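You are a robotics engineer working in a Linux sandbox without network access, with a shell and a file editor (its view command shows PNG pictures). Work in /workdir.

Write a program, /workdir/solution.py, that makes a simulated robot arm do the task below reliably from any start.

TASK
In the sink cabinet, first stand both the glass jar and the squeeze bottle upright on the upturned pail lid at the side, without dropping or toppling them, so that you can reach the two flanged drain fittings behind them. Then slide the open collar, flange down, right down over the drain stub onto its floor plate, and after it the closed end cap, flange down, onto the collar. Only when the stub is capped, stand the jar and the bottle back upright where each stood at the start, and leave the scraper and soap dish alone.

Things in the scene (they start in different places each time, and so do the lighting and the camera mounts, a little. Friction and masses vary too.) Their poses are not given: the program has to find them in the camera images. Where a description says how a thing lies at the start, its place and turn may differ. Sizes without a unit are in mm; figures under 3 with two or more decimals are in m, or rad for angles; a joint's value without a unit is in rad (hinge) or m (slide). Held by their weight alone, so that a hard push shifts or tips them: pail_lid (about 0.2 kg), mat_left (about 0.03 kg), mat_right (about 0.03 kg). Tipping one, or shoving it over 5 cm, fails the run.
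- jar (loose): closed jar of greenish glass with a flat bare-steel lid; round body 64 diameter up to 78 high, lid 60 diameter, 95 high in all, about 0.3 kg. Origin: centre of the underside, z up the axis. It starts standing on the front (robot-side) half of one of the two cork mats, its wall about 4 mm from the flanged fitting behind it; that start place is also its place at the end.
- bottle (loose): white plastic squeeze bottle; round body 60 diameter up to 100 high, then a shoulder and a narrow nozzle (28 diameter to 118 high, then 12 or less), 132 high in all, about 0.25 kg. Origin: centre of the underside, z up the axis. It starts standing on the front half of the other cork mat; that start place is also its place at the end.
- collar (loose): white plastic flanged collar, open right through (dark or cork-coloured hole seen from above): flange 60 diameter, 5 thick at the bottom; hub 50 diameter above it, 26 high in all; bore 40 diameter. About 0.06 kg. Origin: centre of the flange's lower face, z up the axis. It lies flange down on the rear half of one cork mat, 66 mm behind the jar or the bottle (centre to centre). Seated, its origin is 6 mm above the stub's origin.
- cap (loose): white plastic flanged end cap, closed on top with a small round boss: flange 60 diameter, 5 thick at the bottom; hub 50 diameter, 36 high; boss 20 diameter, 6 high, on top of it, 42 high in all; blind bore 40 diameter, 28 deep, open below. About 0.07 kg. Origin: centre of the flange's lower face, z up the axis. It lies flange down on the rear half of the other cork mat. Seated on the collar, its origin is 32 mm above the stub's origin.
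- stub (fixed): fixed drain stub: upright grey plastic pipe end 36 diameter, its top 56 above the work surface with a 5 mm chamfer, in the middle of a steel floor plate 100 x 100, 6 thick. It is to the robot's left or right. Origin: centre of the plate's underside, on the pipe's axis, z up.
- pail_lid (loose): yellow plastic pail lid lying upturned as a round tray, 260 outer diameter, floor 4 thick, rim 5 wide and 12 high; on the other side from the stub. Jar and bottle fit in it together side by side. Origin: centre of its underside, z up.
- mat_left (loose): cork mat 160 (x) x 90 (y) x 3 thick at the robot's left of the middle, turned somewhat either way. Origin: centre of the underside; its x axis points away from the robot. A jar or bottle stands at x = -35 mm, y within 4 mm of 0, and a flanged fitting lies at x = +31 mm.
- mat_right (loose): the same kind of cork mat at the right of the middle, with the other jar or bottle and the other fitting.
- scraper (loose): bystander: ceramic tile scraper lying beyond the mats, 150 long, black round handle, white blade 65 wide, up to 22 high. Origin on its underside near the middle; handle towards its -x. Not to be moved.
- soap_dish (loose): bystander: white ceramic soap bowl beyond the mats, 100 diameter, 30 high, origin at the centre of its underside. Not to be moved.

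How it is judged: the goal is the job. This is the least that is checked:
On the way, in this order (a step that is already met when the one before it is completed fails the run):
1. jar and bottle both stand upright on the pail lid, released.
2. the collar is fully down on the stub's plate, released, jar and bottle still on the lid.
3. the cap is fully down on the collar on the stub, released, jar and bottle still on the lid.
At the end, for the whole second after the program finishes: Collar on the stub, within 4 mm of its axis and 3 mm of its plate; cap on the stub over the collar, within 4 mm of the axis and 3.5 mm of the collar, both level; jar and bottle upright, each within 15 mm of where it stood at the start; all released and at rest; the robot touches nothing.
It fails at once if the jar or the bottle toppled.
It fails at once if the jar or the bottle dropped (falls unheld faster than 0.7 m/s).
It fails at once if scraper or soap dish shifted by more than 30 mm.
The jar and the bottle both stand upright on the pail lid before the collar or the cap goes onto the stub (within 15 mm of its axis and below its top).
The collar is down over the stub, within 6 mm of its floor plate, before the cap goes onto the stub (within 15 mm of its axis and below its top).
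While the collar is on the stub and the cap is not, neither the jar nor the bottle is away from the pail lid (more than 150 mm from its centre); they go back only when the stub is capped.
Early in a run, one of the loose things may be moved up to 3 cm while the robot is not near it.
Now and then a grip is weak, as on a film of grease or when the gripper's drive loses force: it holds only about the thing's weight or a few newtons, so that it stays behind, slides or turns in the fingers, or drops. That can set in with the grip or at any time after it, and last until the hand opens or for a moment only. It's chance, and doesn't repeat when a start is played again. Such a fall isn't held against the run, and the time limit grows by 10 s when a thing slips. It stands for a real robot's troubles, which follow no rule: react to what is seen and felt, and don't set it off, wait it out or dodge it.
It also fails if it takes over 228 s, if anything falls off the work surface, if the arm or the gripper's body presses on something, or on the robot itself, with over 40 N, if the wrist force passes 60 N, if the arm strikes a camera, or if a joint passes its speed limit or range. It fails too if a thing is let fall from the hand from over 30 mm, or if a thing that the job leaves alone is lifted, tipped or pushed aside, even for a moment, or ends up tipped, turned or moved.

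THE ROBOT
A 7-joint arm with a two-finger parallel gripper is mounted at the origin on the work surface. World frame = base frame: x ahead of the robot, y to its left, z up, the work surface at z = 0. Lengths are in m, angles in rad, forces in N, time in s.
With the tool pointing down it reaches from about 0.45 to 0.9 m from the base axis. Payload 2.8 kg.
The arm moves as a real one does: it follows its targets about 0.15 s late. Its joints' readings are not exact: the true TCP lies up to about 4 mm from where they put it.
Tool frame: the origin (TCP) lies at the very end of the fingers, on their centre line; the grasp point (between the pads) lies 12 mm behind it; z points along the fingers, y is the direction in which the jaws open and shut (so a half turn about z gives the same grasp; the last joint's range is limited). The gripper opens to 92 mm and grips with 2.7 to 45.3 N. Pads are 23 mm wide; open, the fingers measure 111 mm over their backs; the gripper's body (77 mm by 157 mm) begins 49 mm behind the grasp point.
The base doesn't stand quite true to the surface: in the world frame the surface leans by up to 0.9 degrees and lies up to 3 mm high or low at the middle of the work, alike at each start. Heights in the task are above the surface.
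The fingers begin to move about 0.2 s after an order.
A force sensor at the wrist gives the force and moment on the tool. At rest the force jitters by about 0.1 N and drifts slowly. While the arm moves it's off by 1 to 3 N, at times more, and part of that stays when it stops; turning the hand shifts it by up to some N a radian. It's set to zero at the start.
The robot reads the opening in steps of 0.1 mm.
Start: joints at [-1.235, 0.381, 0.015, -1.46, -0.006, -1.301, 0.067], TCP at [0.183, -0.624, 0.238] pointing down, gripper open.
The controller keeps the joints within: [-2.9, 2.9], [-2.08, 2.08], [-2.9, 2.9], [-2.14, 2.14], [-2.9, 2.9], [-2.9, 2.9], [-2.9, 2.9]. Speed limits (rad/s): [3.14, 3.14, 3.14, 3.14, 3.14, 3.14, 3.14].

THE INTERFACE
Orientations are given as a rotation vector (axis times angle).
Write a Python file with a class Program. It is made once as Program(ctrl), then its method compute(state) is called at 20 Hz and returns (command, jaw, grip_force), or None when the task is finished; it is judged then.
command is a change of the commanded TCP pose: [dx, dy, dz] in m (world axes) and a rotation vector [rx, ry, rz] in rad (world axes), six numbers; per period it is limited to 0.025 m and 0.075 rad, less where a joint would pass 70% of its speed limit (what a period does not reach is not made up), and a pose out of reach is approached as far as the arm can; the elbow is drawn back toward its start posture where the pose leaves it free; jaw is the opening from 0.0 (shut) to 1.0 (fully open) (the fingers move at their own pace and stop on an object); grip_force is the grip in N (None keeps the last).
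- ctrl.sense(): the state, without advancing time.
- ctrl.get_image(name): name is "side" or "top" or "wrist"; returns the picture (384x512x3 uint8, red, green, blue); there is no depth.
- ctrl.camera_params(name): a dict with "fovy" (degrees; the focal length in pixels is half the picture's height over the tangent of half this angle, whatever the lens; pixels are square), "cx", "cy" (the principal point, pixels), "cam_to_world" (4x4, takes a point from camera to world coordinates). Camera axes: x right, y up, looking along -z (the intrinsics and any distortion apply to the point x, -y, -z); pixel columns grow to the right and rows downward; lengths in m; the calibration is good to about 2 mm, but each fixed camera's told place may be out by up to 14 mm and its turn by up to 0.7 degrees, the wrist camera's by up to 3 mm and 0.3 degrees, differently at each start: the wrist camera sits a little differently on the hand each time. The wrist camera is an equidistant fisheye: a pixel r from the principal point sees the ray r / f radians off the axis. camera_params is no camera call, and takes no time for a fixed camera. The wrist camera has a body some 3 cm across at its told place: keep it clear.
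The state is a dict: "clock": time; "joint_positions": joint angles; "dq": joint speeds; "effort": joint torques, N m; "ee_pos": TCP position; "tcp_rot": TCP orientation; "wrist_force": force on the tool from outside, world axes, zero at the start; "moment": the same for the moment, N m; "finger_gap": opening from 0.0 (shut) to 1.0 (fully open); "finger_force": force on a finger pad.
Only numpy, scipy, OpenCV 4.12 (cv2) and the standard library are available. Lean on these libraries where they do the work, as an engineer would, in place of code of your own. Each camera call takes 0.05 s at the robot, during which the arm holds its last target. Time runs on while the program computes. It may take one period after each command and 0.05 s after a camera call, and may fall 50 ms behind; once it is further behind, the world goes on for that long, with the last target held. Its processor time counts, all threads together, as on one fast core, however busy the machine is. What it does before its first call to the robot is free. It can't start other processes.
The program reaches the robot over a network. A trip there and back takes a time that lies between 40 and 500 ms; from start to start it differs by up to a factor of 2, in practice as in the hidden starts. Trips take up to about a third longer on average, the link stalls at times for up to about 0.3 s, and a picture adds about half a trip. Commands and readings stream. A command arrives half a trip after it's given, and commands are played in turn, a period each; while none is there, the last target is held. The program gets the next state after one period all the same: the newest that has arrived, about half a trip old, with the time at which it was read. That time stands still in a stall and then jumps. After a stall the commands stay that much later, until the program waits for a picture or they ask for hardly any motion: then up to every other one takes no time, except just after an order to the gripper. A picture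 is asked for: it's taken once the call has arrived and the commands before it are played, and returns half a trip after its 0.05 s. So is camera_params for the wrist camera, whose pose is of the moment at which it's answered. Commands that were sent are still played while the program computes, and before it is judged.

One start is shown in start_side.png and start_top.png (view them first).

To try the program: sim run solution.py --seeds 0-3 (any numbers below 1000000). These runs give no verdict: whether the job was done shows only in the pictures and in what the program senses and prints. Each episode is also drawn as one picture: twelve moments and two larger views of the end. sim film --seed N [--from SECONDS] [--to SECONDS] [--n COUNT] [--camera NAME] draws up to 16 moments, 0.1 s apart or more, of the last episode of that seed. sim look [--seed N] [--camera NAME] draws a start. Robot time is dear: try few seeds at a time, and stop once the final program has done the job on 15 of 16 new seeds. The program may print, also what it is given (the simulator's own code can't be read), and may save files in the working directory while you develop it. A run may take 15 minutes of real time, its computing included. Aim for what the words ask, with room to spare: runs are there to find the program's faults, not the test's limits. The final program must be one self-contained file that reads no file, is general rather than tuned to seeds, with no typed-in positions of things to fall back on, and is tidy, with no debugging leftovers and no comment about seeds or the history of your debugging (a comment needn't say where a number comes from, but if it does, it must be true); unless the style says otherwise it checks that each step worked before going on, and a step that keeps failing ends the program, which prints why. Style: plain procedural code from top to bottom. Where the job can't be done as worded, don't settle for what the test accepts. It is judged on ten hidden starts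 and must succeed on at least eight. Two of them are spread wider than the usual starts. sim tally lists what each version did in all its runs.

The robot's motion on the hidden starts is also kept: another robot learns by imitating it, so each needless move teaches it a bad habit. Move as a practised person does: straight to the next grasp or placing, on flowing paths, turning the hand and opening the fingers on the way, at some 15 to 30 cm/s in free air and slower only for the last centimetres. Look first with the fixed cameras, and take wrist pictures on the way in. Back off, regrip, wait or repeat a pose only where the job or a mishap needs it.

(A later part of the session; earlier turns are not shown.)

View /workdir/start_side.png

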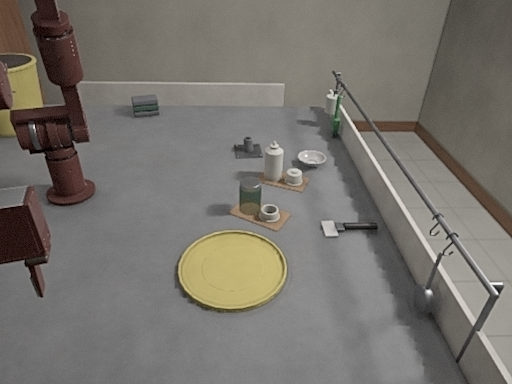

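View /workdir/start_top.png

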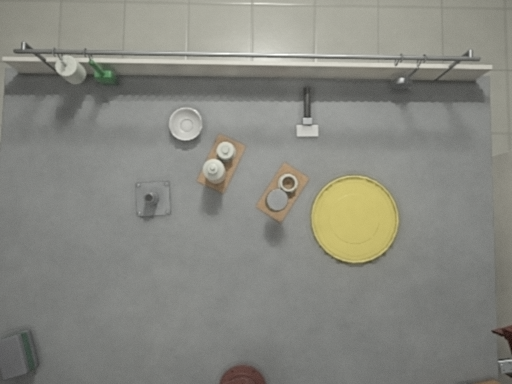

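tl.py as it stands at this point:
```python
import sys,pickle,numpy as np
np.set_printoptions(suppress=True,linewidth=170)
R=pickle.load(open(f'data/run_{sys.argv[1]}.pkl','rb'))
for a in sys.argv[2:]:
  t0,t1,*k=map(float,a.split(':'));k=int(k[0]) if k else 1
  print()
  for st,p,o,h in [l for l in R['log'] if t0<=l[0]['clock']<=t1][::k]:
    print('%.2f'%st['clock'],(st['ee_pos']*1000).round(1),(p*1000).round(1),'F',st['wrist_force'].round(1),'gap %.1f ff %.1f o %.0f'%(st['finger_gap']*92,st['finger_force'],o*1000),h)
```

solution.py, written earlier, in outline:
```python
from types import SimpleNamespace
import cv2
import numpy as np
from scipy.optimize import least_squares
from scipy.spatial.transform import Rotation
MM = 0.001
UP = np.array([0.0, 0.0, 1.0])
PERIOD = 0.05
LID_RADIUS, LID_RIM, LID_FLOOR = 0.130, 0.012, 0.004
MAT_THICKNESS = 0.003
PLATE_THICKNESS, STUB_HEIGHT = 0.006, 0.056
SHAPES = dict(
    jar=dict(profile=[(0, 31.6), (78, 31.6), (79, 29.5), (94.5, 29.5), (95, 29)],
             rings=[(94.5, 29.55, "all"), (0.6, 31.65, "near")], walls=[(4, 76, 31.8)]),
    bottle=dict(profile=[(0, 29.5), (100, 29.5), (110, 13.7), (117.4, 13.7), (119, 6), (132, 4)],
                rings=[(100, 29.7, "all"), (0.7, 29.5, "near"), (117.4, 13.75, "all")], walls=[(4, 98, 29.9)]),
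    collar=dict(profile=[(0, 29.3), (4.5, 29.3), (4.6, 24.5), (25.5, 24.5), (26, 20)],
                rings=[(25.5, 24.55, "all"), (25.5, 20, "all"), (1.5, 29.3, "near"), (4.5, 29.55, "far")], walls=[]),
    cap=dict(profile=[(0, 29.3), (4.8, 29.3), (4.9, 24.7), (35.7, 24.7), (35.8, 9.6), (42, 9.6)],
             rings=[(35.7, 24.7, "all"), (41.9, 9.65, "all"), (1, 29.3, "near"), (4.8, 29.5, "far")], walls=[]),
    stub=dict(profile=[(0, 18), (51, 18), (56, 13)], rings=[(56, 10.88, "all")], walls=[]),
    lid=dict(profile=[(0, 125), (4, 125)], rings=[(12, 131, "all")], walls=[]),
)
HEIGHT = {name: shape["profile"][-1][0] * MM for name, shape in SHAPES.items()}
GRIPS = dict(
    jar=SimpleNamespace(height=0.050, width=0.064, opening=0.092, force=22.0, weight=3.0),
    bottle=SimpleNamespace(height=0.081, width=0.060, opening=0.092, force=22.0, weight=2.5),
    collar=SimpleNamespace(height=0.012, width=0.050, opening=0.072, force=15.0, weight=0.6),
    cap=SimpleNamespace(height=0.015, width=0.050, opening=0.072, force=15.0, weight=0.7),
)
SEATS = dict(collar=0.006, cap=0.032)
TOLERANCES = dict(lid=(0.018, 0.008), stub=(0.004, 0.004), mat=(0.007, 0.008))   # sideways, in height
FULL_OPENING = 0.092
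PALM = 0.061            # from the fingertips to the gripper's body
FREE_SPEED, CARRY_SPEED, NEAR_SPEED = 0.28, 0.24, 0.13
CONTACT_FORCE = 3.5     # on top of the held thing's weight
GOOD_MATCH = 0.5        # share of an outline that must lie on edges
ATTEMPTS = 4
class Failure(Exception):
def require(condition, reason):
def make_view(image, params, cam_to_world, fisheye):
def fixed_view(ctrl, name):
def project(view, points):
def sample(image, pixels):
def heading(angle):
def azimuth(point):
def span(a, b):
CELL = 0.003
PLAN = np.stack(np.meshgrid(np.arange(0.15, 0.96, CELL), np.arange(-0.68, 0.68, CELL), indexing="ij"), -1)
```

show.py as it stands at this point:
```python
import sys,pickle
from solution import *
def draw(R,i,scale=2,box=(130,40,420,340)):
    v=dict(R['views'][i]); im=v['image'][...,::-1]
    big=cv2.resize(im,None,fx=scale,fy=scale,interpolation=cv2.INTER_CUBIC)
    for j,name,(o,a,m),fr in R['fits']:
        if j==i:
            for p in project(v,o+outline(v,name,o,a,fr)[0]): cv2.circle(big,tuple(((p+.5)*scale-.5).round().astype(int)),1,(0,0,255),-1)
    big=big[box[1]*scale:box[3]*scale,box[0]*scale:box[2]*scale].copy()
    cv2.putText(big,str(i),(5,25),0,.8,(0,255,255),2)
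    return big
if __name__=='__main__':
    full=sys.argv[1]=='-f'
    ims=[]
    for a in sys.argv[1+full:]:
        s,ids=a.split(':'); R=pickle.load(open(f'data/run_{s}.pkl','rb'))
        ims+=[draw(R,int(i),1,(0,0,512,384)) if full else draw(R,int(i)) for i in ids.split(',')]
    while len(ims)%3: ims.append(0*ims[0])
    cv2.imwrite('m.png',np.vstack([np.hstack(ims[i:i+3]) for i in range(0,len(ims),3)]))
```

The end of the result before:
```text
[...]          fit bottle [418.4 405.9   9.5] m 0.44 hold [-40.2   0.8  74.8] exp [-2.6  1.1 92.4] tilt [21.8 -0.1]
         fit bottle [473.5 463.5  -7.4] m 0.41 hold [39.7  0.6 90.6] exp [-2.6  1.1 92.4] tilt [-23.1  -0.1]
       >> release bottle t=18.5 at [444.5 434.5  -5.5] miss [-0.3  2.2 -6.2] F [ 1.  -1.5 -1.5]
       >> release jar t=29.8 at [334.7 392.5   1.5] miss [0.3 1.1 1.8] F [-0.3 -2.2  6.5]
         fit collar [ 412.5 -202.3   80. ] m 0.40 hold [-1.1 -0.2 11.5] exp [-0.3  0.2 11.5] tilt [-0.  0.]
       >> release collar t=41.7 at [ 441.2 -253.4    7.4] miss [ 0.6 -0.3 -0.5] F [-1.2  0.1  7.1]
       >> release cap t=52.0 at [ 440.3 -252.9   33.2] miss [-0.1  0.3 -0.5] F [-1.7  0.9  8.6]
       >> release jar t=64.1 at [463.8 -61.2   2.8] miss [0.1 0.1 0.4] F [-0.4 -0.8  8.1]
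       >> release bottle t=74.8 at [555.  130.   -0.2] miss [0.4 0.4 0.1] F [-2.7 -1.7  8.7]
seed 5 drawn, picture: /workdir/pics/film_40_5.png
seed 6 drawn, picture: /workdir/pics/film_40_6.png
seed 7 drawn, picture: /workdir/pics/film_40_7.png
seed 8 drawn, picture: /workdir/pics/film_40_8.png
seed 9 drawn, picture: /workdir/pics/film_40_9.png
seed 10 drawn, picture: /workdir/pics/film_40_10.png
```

```bash
cd /workdir; python3 - <<'E'
import pickle,cv2,numpy as np
from show import *
ims=[]
for s,i in ((5,1),(6,1),(7,1),(8,1),(8,3),(10,1)):
    R=pickle.load(open(f'data/run_{s}.pkl','rb'))
    R['fits']=[f for f in R['fits'] if f[0]==i][:1]
    ims.append(draw(R,i))
cv2.imwrite('m.png',np.vstack([np.hstack(ims[i:i+3]) for i in range(0,len(ims),3)]))
E
python3 tl.py 7 5.5:9:2 ; sed -n '/^seed 5/,/^seed 6/p' log.txt | sed -n '30,50p'
```

View /workdir/m.png

```text

5.61 [502.   80.8 183.2] [502.2  80.5 182.7] F [-1.6  0.7 -0.6] gap 92.0 ff 0.0 o 92 None
5.71 [502.   81.9 183.2] [502.9  82.9 179.6] F [-1.4  0.4 -0.1] gap 92.0 ff 0.0 o 92 None
5.80 [502.   82.5 183.2] [504.6  88.3 172.6] F [-1.6  0.4  0.2] gap 92.0 ff 0.0 o 92 None
5.89 [502.   82.9 183.2] [506.8  95.6 163. ] F [-1.5  0.6  0.2] gap 92.0 ff 0.0 o 92 None
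6.01 [502.   83.3 183.2] [508.8 101.9 152.4] F [-1.3  0.4  0.4] gap 92.0 ff 0.0 o 92 None
6.10 [502.   84.1 183.1] [509.9 105.5 140.7] F [-1.9  0.1  0.5] gap 92.0 ff 0.0 o 92 None
6.17 [502.1  84.8 182.2] [510.2 106.5 128.1] F [-1.6  0.7  0.2] gap 92.0 ff 0.0 o 92 None
6.30 [502.7  88.7 177.2] [510.2 106.6 115.1] F [-2.6 -0.1  1.1] gap 92.0 ff 0.0 o 92 None
6.38 [504.4  93.  172. ] [510.2 106.6 102.2] F [-1.6  0.4  0.2] gap 92.0 ff 0.0 o 92 None
6.47 [507.3  99.7 163.4] [510.2 106.6  91.4] F [-1.8  1.1  1. ] gap 92.0 ff 0.0 o 92 None
6.61 [511.7 107.8 149.7] [510.2 106.6  85.1] F [-0.1 -0.1  1.6] gap 92.0 ff 0.0 o 92 None
6.70 [511.3 111.2 138.3] [510.2 106.6  83.2] F [-2.1  0.1  0.2] gap 92.0 ff 0.0 o 92 None
6.80 [510.7 113.6 125.3] [510.2 106.6  83.1] F [-2.1 -0.5  0.8] gap 92.0 ff 0.0 o 0 None
6.89 [510.6 113.1 113.4] [510.2 106.6  83.1] F [-1.3  0.4 -0.5] gap 92.0 ff 0.0 o 0 None
6.99 [510.4 111.3 101.1] [510.2 106.6  83.1] F [-1.8 -0.1  0.5] gap 92.0 ff 0.0 o 0 None
7.09 [510.6 109.2  91.4] [510.2 106.6  83.1] F [-2.1  0.6 -0.4] gap 92.0 ff 0.0 o 0 None
7.16 [510.6 107.5  87.3] [510.2 106.6  83.1] F [-1.9  0.5 -0.2] gap 92.0 ff 0.0 o 0 None
7.24 [510.3 107.1  84.7] [510.2 106.6  83.1] F [-1.6  0.5  0.5] gap 92.0 ff 0.0 o 0 None
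7.33 [510.1 108.3  83.6] [510.2 106.6  83.1] F [-1.3  1.   0.1] gap 92.0 ff 0.0 o 0 None
7.46 [509.1 110.6  82.6] [510.2 106.6  83.1] F [-1.5  0.4 -0. ] gap 81.5 ff 0.0 o 0 None
7.56 [508.4 110.9  82.4] [510.2 106.6  83.2] F [-0.8 -0.5 -0.6] gap 59.5 ff 22.0 o 0 bottle
7.69 [508.3 111.3  82.3] [510.2 106.6  84.4] F [-1.5  1.  -1.1] gap 59.5 ff 22.0 o 0 bottle
7.79 [508.3 111.3  82.4] [510.2 106.6  88.8] F [-1.4  0.7 -1.6] gap 59.5 ff 22.0 o 0 bottle
7.87 [508.3 111.4  82.4] [510.2 106.6  97.4] F [-1.7  0.8 -2. ] gap 59.5 ff 22.0 o 0 bottle
7.99 [508.9 110.8  82.5] [510.2 106.6 109.2] F [-1.8  0.2 -2.2] gap 59.5 ff 22.0 o 0 bottle
8.11 [509.6 109.8  82.7] [510.1 107.2 121.7] F [-1.5  0.5 -3.3] gap 59.5 ff 22.0 o 0 bottle
8.19 [510.1 108.9  83.2] [509.5 111.6 132.1] F [-2.   0.5 -3.2] gap 59.5 ff 22.0 o 0 bottle
8.28 [510.4 108.6  84.4] [507.9 123.  138.1] F [-1.2 -0.2 -3.3] gap 59.5 ff 22.0 o 0 bottle
8.38 [509.9 109.3  88.1] [505.3 141.5 139.8] F [-1.6  0.3 -5. ] gap 59.5 ff 22.0 o 0 bottle
8.47 [509.7 109.6  96.9] [502.1 164.3 139. ] F [-2.1  1.2 -3.6] gap 59.5 ff 22.0 o 0 bottle
8.58 [510.1 110.1 109.7] [498.7 188.  137.6] F [-1.2  1.2 -2.1] gap 59.5 ff 22.0 o 0 bottle
8.71 [510.1 112.6 124.6] [495.4 211.7 136.1] F [-0.6 -0.4 -3.9] gap 59.5 ff 22.0 o 0 bottle
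8.80 [509.5 117.1 132.9] [492.  235.5 134.7] F [-1.9 -0.4 -2.4] gap 59.5 ff 22.0 o 0 bottle
8.89 [507.9 128.2 137.5] [488.7 259.2 133.3] F [-0.7 -0.9 -3.3] gap 59.5 ff 22.0 o 0 bottle
8.99 [505.  148.6 139.7] [485.3 282.9 131.8] F [-1.1  1.4 -2.8] gap 59.5 ff 22.0 o 0 bottle
         fit bottle [ 451.7 -365.    49.6] m 0.94 hold [-0.2  0.5 79.8] exp [ 0.3  1.5 80.6] tilt [-0.  0.]
         fit lid [ 502.2 -396.1    1.1] m 1.00 d [ 0.  -1.   0.6]
       >> release bottle t=28.6 at [ 445.4 -384.9    5.9] miss [0.3 1.1 1.2] F [-1.6  1.1  8.2]
      look 6 t=32.8 read-cmd [ 0.3 -1.2  0.2] q4 -1.63
         fit collar [664.5  85.3   0.5] m 0.96 d [ 1.5 -4.8  0.5]
      look 7 t=36.2 read-cmd [-0.2  1.7  0. ] q4 -1.65
    The collar is not in the hand; looking for it.
      look 8 t=38.5 read-cmd [0.1 1.1 0.1] q4 -1.60
         fit collar [663.8  85.3   0.6] m 0.94 d [0.1 0.1 0.5]
      look 9 t=43.5 read-cmd [ 0.1  0.4 -0. ] q4 -1.78
         fit collar [441.6 409.5  76.1] m 0.80 hold [ 0.1  0.6 11.2] exp [-0.4 -0.1 12.3] tilt [ 0.1 -0. ]
         fit collar [441.5 407.1  73.9] m 0.83 hold [-2.3  0.9 13.4] exp [-0.4 -0.1 12.3] tilt [ 2.3 -0. ]
         fit stub [440.6 464.9  -2.6] m 1.00 d [-9.3  4.6  0.4]
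       >> release collar t=46.4 at [440.6 465.5   3.9] miss [-0.   0.6  0.5] F [ 0.4 -2.2  8.1]
      look 10 t=50.7 read-cmd [ 0.1  0.9 -1.1] q4 -1.54
         fit cap [ 656.  -132.7    1.6] m 0.96 d [1.3 0.5 0.4]
      look 11 t=56.8 read-cmd [0.1 0.1 0.2] q4 -1.79
         fit cap [433.1 413.1  76.4] m 0.86 hold [-0.4  0.7 13. ] exp [ 0.5  0.4 13.7] tilt [-0.1  0. ]
         fit stub [440.6 464.7  -2.7] m 1.00 d [-0.  -0.1 -0.1]
       >> release cap t=59.4 at [440.6 465.2  28.8] miss [-0.   0.5 -0.5] F [ 0.3 -2.4  6.9]
      look 12 t=64.4 read-cmd [-0.1  0.3 -0.2] q4 -1.64
```

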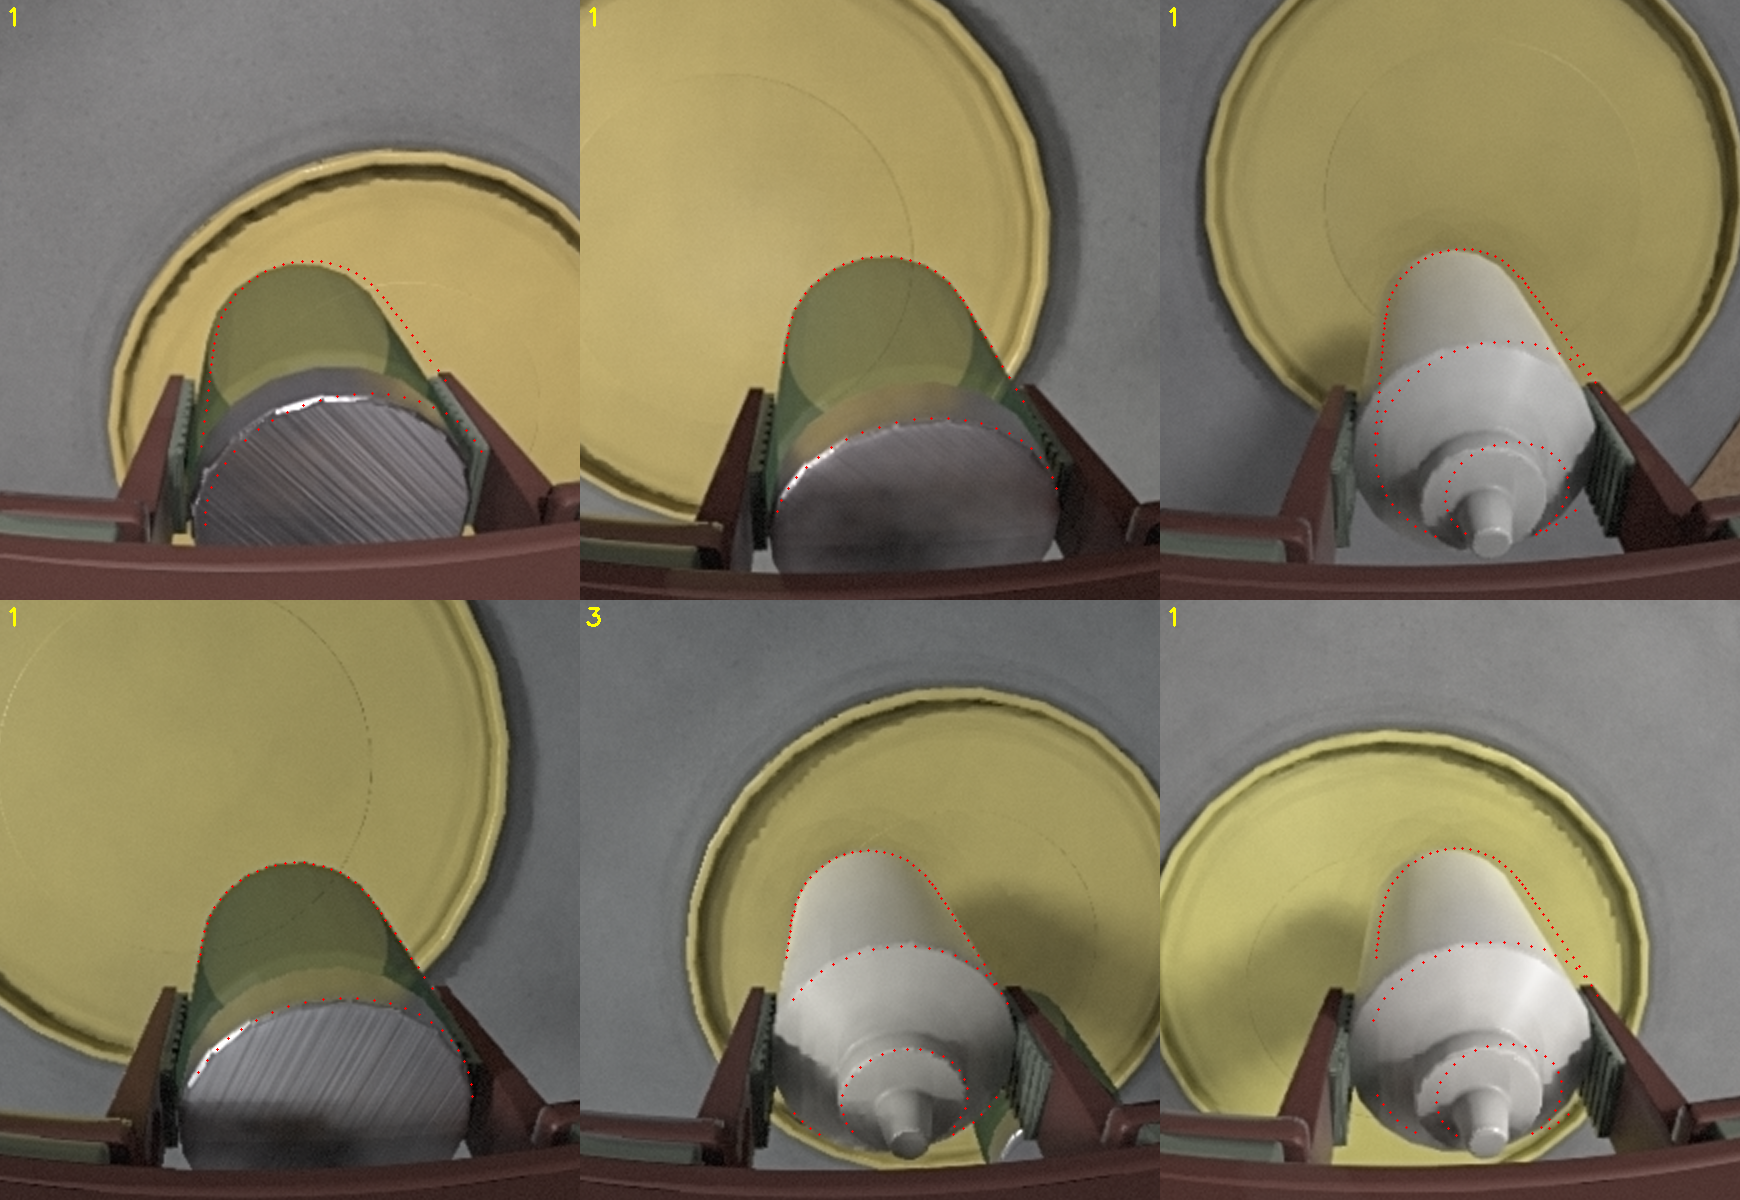

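```bash
cd /workdir; python3 tl.py 7 0:3:2 4.2:5.7:2; python3 tl.py 5 33.9:35.9; cat > t7.py <<'E'
import pickle
from solution import *
np.set_printoptions(suppress=True,precision=1,linewidth=170,floatmode='fixed')
for sd in (0,11,1,2,3,4,5,6,7,8,9,10):
    R=pickle.load(open(f'data/run_{sd}.pkl','rb'))
    top=R['top'];top.update(tcp=np.array([0,0,5.]),tool=np.eye(3),gap=0)
    s=str(sd)
    for k in ('jar','bottle','collar','cap','stub','lid'):
        f=[f[2][0] for f in R['fits'] if f[1]==k]
        if f: s+=' %s %s'%(k,((f[0]-R['survey'][k])*1e3)[:2].round().astype(int))
    print(s)
E
python3 t7.py
```

```text

0.00 [ 183.2 -622.6  235.2] [ 183.3 -622.4  235.2] F [0. 0. 0.] gap 92.0 ff 0.0 o 92 None
1.53 [ 183.2 -622.6  235.2] [ 184.4 -620.   235. ] F [-0.1 -0.1  0.3] gap 92.0 ff 0.0 o 92 None
1.62 [ 183.2 -622.6  235.2] [ 188.3 -611.4  234.4] F [-0.1  0.1  0.2] gap 92.0 ff 0.0 o 92 None
1.75 [ 183.2 -622.6  235.2] [ 195.9 -594.6  233. ] F [0.1 0.4 0.5] gap 92.0 ff 0.0 o 92 None
1.80 [ 183.2 -622.6  235.2] [ 206.3 -571.5  231.2] F [-0.2  0.1  0.3] gap 92.0 ff 0.0 o 92 None
1.94 [ 183.2 -622.6  235.2] [ 217.7 -546.2  229.3] F [ 0.1  0.1 -0.1] gap 92.0 ff 0.0 o 92 None
2.06 [ 183.7 -620.9  235.7] [ 229.2 -520.8  227.3] F [ 0.4 -0.1 -0.2] gap 92.0 ff 0.0 o 92 None
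2.14 [ 185.3 -615.9  235.9] [ 240.7 -495.3  225.3] F [-0.2 -1.3 -0.7] gap 92.0 ff 0.0 o 92 None
2.25 [ 191.  -602.   235.7] [ 252.2 -469.8  223.3] F [-2.3 -0.5  0.3] gap 92.0 ff 0.0 o 92 None
2.36 [ 201.3 -580.2  234.5] [ 263.6 -444.4  221.3] F [ 0.3  0.6 -0.4] gap 92.0 ff 0.0 o 92 None
2.43 [ 209.7 -562.6  233.4] [ 275.1 -418.9  219.3] F [-0.8  1.2  0.9] gap 92.0 ff 0.0 o 92 None
2.55 [ 223.3 -533.5  231.4] [ 286.6 -393.5  217.3] F [-0.9 -0.4  0.7] gap 92.0 ff 0.0 o 92 None
2.67 [ 236.8 -503.9  229.3] [ 298.1 -368.   215.4] F [-1.  -0.1  0.4] gap 92.0 ff 0.0 o 92 None
2.74 [ 245.3 -484.8  228.1] [ 309.6 -342.6  213.4] F [ 2.7  0.2 -0.4] gap 92.0 ff 0.0 o 92 None
2.83 [ 254.3 -466.   226.5] [ 321.1 -317.1  211.4] F [-0.2 -0.2 -0.7] gap 92.0 ff 0.0 o 92 None
2.93 [ 263.9 -442.4  224.6] [ 332.6 -291.7  209.4] F [-1.4 -0.2 -0.3] gap 92.0 ff 0.0 o 92 None

4.22 [ 410.  -120.1  200.3] [481.7  38.9 183.6] F [-1.  -0.4  0.3] gap 92.0 ff 0.0 o 92 None
4.33 [420.5 -92.1 196.8] [491.7  60.8 181.9] F [-0.8  0.8 -0.2] gap 92.0 ff 0.0 o 92 None
4.46 [433.7 -60.6 194.1] [498.5  76.  180.7] F [-0.2  1.3 -0.6] gap 92.0 ff 0.0 o 92 None
4.56 [445.3 -35.5 192.2] [501.8  83.2 180.1] F [-1.2  0.9  1. ] gap 92.0 ff 0.0 o 92 None
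4.64 [455.  -14.6 190.6] [502.6  85.  180. ] F [-2.4  0.5 -1.2] gap 92.0 ff 0.0 o 92 None
4.77 [469.5  16.7 188.2] [502.6  85.1 180. ] F [-2.3  2.9 -0.5] gap 92.0 ff 0.0 o 92 None
4.85 [479.4  37.  186.6] [502.6  85.1 180. ] F [-2.3  0.4 -1. ] gap 92.0 ff 0.0 o 92 None
4.94 [488.1  58.  185.2] [502.1  80.1 183.1] F [-2.1  0.6  0.4] gap 92.0 ff 0.0 o 92 None
5.66 [502.   81.4 183.2] [502.4  81.4 181.6] F [-1.5  0.6 -0.3] gap 92.0 ff 0.0 o 92 None

33.92 [666.3  87.1  22.1] [664.5  85.3  12.3] F [-0.8 -2.6 -0.2] gap 72.1 ff 0.0 o 0 None
33.94 [666.2  87.   20.8] [664.5  85.3  12.3] F [-0.8 -2.2  0.3] gap 72.1 ff 0.0 o 0 None
33.94 [666.2  87.   20.8] [664.5  85.3  12.3] F [-0.8 -2.2  0.3] gap 72.1 ff 0.0 o 0 None
34.04 [665.6  86.9  15.5] [664.5  85.3  12.3] F [-1.  -1.8  0.6] gap 72.1 ff 0.0 o 0 None
34.09 [665.4  86.8  14.2] [664.5  85.3  12.3] F [-0.9 -1.3  0.3] gap 72.1 ff 0.0 o 0 None
34.20 [665.2  86.8  13.1] [664.5  85.3  12.3] F [-0.6 -1.3  0.5] gap 72.1 ff 0.0 o 0 None
34.24 [665.1  86.8  12.9] [664.5  85.3  12.3] F [-0.6 -1.2  0.3] gap 72.1 ff 0.0 o 0 None
34.28 [665.   86.8  12.8] [664.5  85.3  12.3] F [-0.5 -1.4  0.3] gap 69.1 ff 0.0 o 0 None
34.33 [664.8  86.7  12.7] [664.5  85.3  12.3] F [-0.9 -1.4  0.4] gap 59.7 ff 0.0 o 0 None
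34.39 [664.7  86.8  12.6] [664.5  85.3  12.4] F [-0.6 -1.7  0.7] gap 49.8 ff 15.0 o 0 collar
34.46 [664.6  86.8  12.5] [664.5  85.3  12.7] F [ 0.1 -1.4  1.2] gap 49.8 ff 15.0 o 0 collar
34.51 [664.4  86.7  12.5] [664.5  85.3  13.6] F [ 0.1 -1.1  2.2] gap 49.8 ff 15.0 o 0 collar
34.53 [664.3  86.7  12.5] [664.5  85.3  15.3] F [-0.  -0.9  1.4] gap 49.0 ff 14.8 o 0 collar
34.57 [663.9  86.6  12.2] [664.5  85.3  18. ] F [-0.8 -1.3  0.6] gap 49.0 ff 4.8 o 0 collar
34.62 [663.8  86.6  11.9] [664.5  85.3  21.8] F [-0.6 -1.4  0.4] gap 49.0 ff 2.7 o 0 collar
34.68 [663.4  86.5  11.5] [664.5  85.3  26.6] F [-0.8 -1.4  0.5] gap 49.0 ff 2.5 o 0 collar
34.73 [663.3  86.5  11.4] [664.5  85.3  32.2] F [-0.5 -1.6  0.2] gap 49.0 ff 2.5 o 0 collar
34.78 [663.3  86.5  11.4] [664.5  85.3  38.4] F [-0.7 -1.3  0.1] gap 49.0 ff 2.5 o 0 collar
34.85 [663.3  86.5  11.4] [664.5  85.4  44.7] F [-0.6 -1.6 -0. ] gap 49.0 ff 2.5 o 0 collar
34.90 [663.4  86.5  11.6] [664.2  85.8  51. ] F [-0.8 -1.2 -0.1] gap 49.0 ff 2.5 o 0 collar
34.95 [663.5  86.5  12. ] [663.4  86.9  56.8] F [-0.8 -1.4 -0.3] gap 49.0 ff 2.5 o 0 collar
35.00 [663.6  86.5  12.3] [661.8  89.2  61.9] F [-0.8 -1.3 -0.5] gap 49.0 ff 2.5 o 0 collar
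35.03 [663.5  86.5  12.6] [659.2  92.9  66.2] F [-0.8 -1.1 -0.3] gap 49.0 ff 2.5 o 0 collar
35.08 [663.6  86.5  13.4] [655.5  98.3  69.5] F [-0.8 -1.4 -1.2] gap 49.0 ff 2.5 o 0 collar
35.12 [663.4  86.5  15.2] [650.8 105.2  71.9] F [-0.7 -1.3 -1. ] gap 49.0 ff 2.5 o 0 collar
35.17 [663.5  86.6  18.7] [645.1 113.4  73.5] F [-0.4 -1.2 -1. ] gap 49.0 ff 2.5 o 0 collar
35.26 [663.9  86.7  27.1] [638.8 122.5  74.5] F [-0.2 -2.5  0.1] gap 48.9 ff 2.5 o 0 collar
35.31 [664.2  86.7  33.3] [635.3 127.6  75.1] F [ 0.2 -1.7  0.2] gap 27.6 ff 0.0 o 0 collar
35.35 [664.4  86.8  38.6] [633.4 130.3  75.4] F [-0.4 -0.6  0.4] gap 11.5 ff 0.0 o 0 collar
35.40 [664.3  87.1  45.1] [632.3 131.9  75.6] F [-0.8 -1.   1. ] gap 4.0 ff 0.0 o 0 collar
35.45 [663.9  87.8  51.2] [632.3 131.9  75.6] F [ 0.1 -1.4  0.9] gap 1.4 ff 0.0 o 0 collar
35.50 [662.8  89.2  56.9] [632.3 131.9  75.6] F [-0.  -2.  -0.5] gap 0.5 ff 0.0 o 0 collar
35.51 [662.6  89.5  57.8] [632.3 131.9  75.6] F [-0.  -1.6 -0.5] gap 0.5 ff 0.0 o 0 collar
35.53 [661.8  90.5  60.6] [632.3 131.9  75.6] F [-0.3 -1.6 -0.1] gap 0.5 ff 0.0 o 0 collar
35.58 [660.5  93.6  65.8] [632.3 132.3  75.6] F [-1.9 -2.8  1.2] gap 0.5 ff 0.0 o 72 None
0 jar [-9 -4] bottle [-9 -4] collar [-10   3] cap [-10   1] stub [-13  -4] lid [  1 -19]
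11 jar [14  4] bottle [15  2] collar [13 -1] cap [13  1] stub [15  7] lid [ 9 28]
1 jar [ 11 -16] bottle [ 13 -17] collar [13 -8] cap [ 11 -17] stub [ 15 -19] lid [ 33 -27]
2 jar [-15   3] bottle [-11  -3] lid [10 11]
3 jar [ 1 11] bottle [2 8] collar [ 2 11] cap [ 1 12] stub [-4 10] lid [27  6]
4 jar [ 9 -4] bottle [12 -6] collar [8 2] cap [12 -1] stub [13 -9] lid [23 -6]
5 jar [ 6 -1] bottle [6 2] collar [ 7 -3] cap [7 2] stub [-3  5] lid [-14   6]
6 jar [4 5] bottle [6 9] collar [6 5] cap [ 6 10] stub [6 9] lid [31  8]
7 bottle [1 8]
8 jar [-1  6] bottle [-1 12] collar [ 0 10] cap [ 1 11] stub [-4  8] lid [23 16]
9 jar [-11  -7] bottle [-11  -2] collar [-12  -7] cap [-10  -2] stub [-14  -5] lid [15  0]
10 jar [1 1] bottle [-1  0] collar [6 0] cap [ 0 -2] stub [ 9 -2] lid [  6 -21]
```

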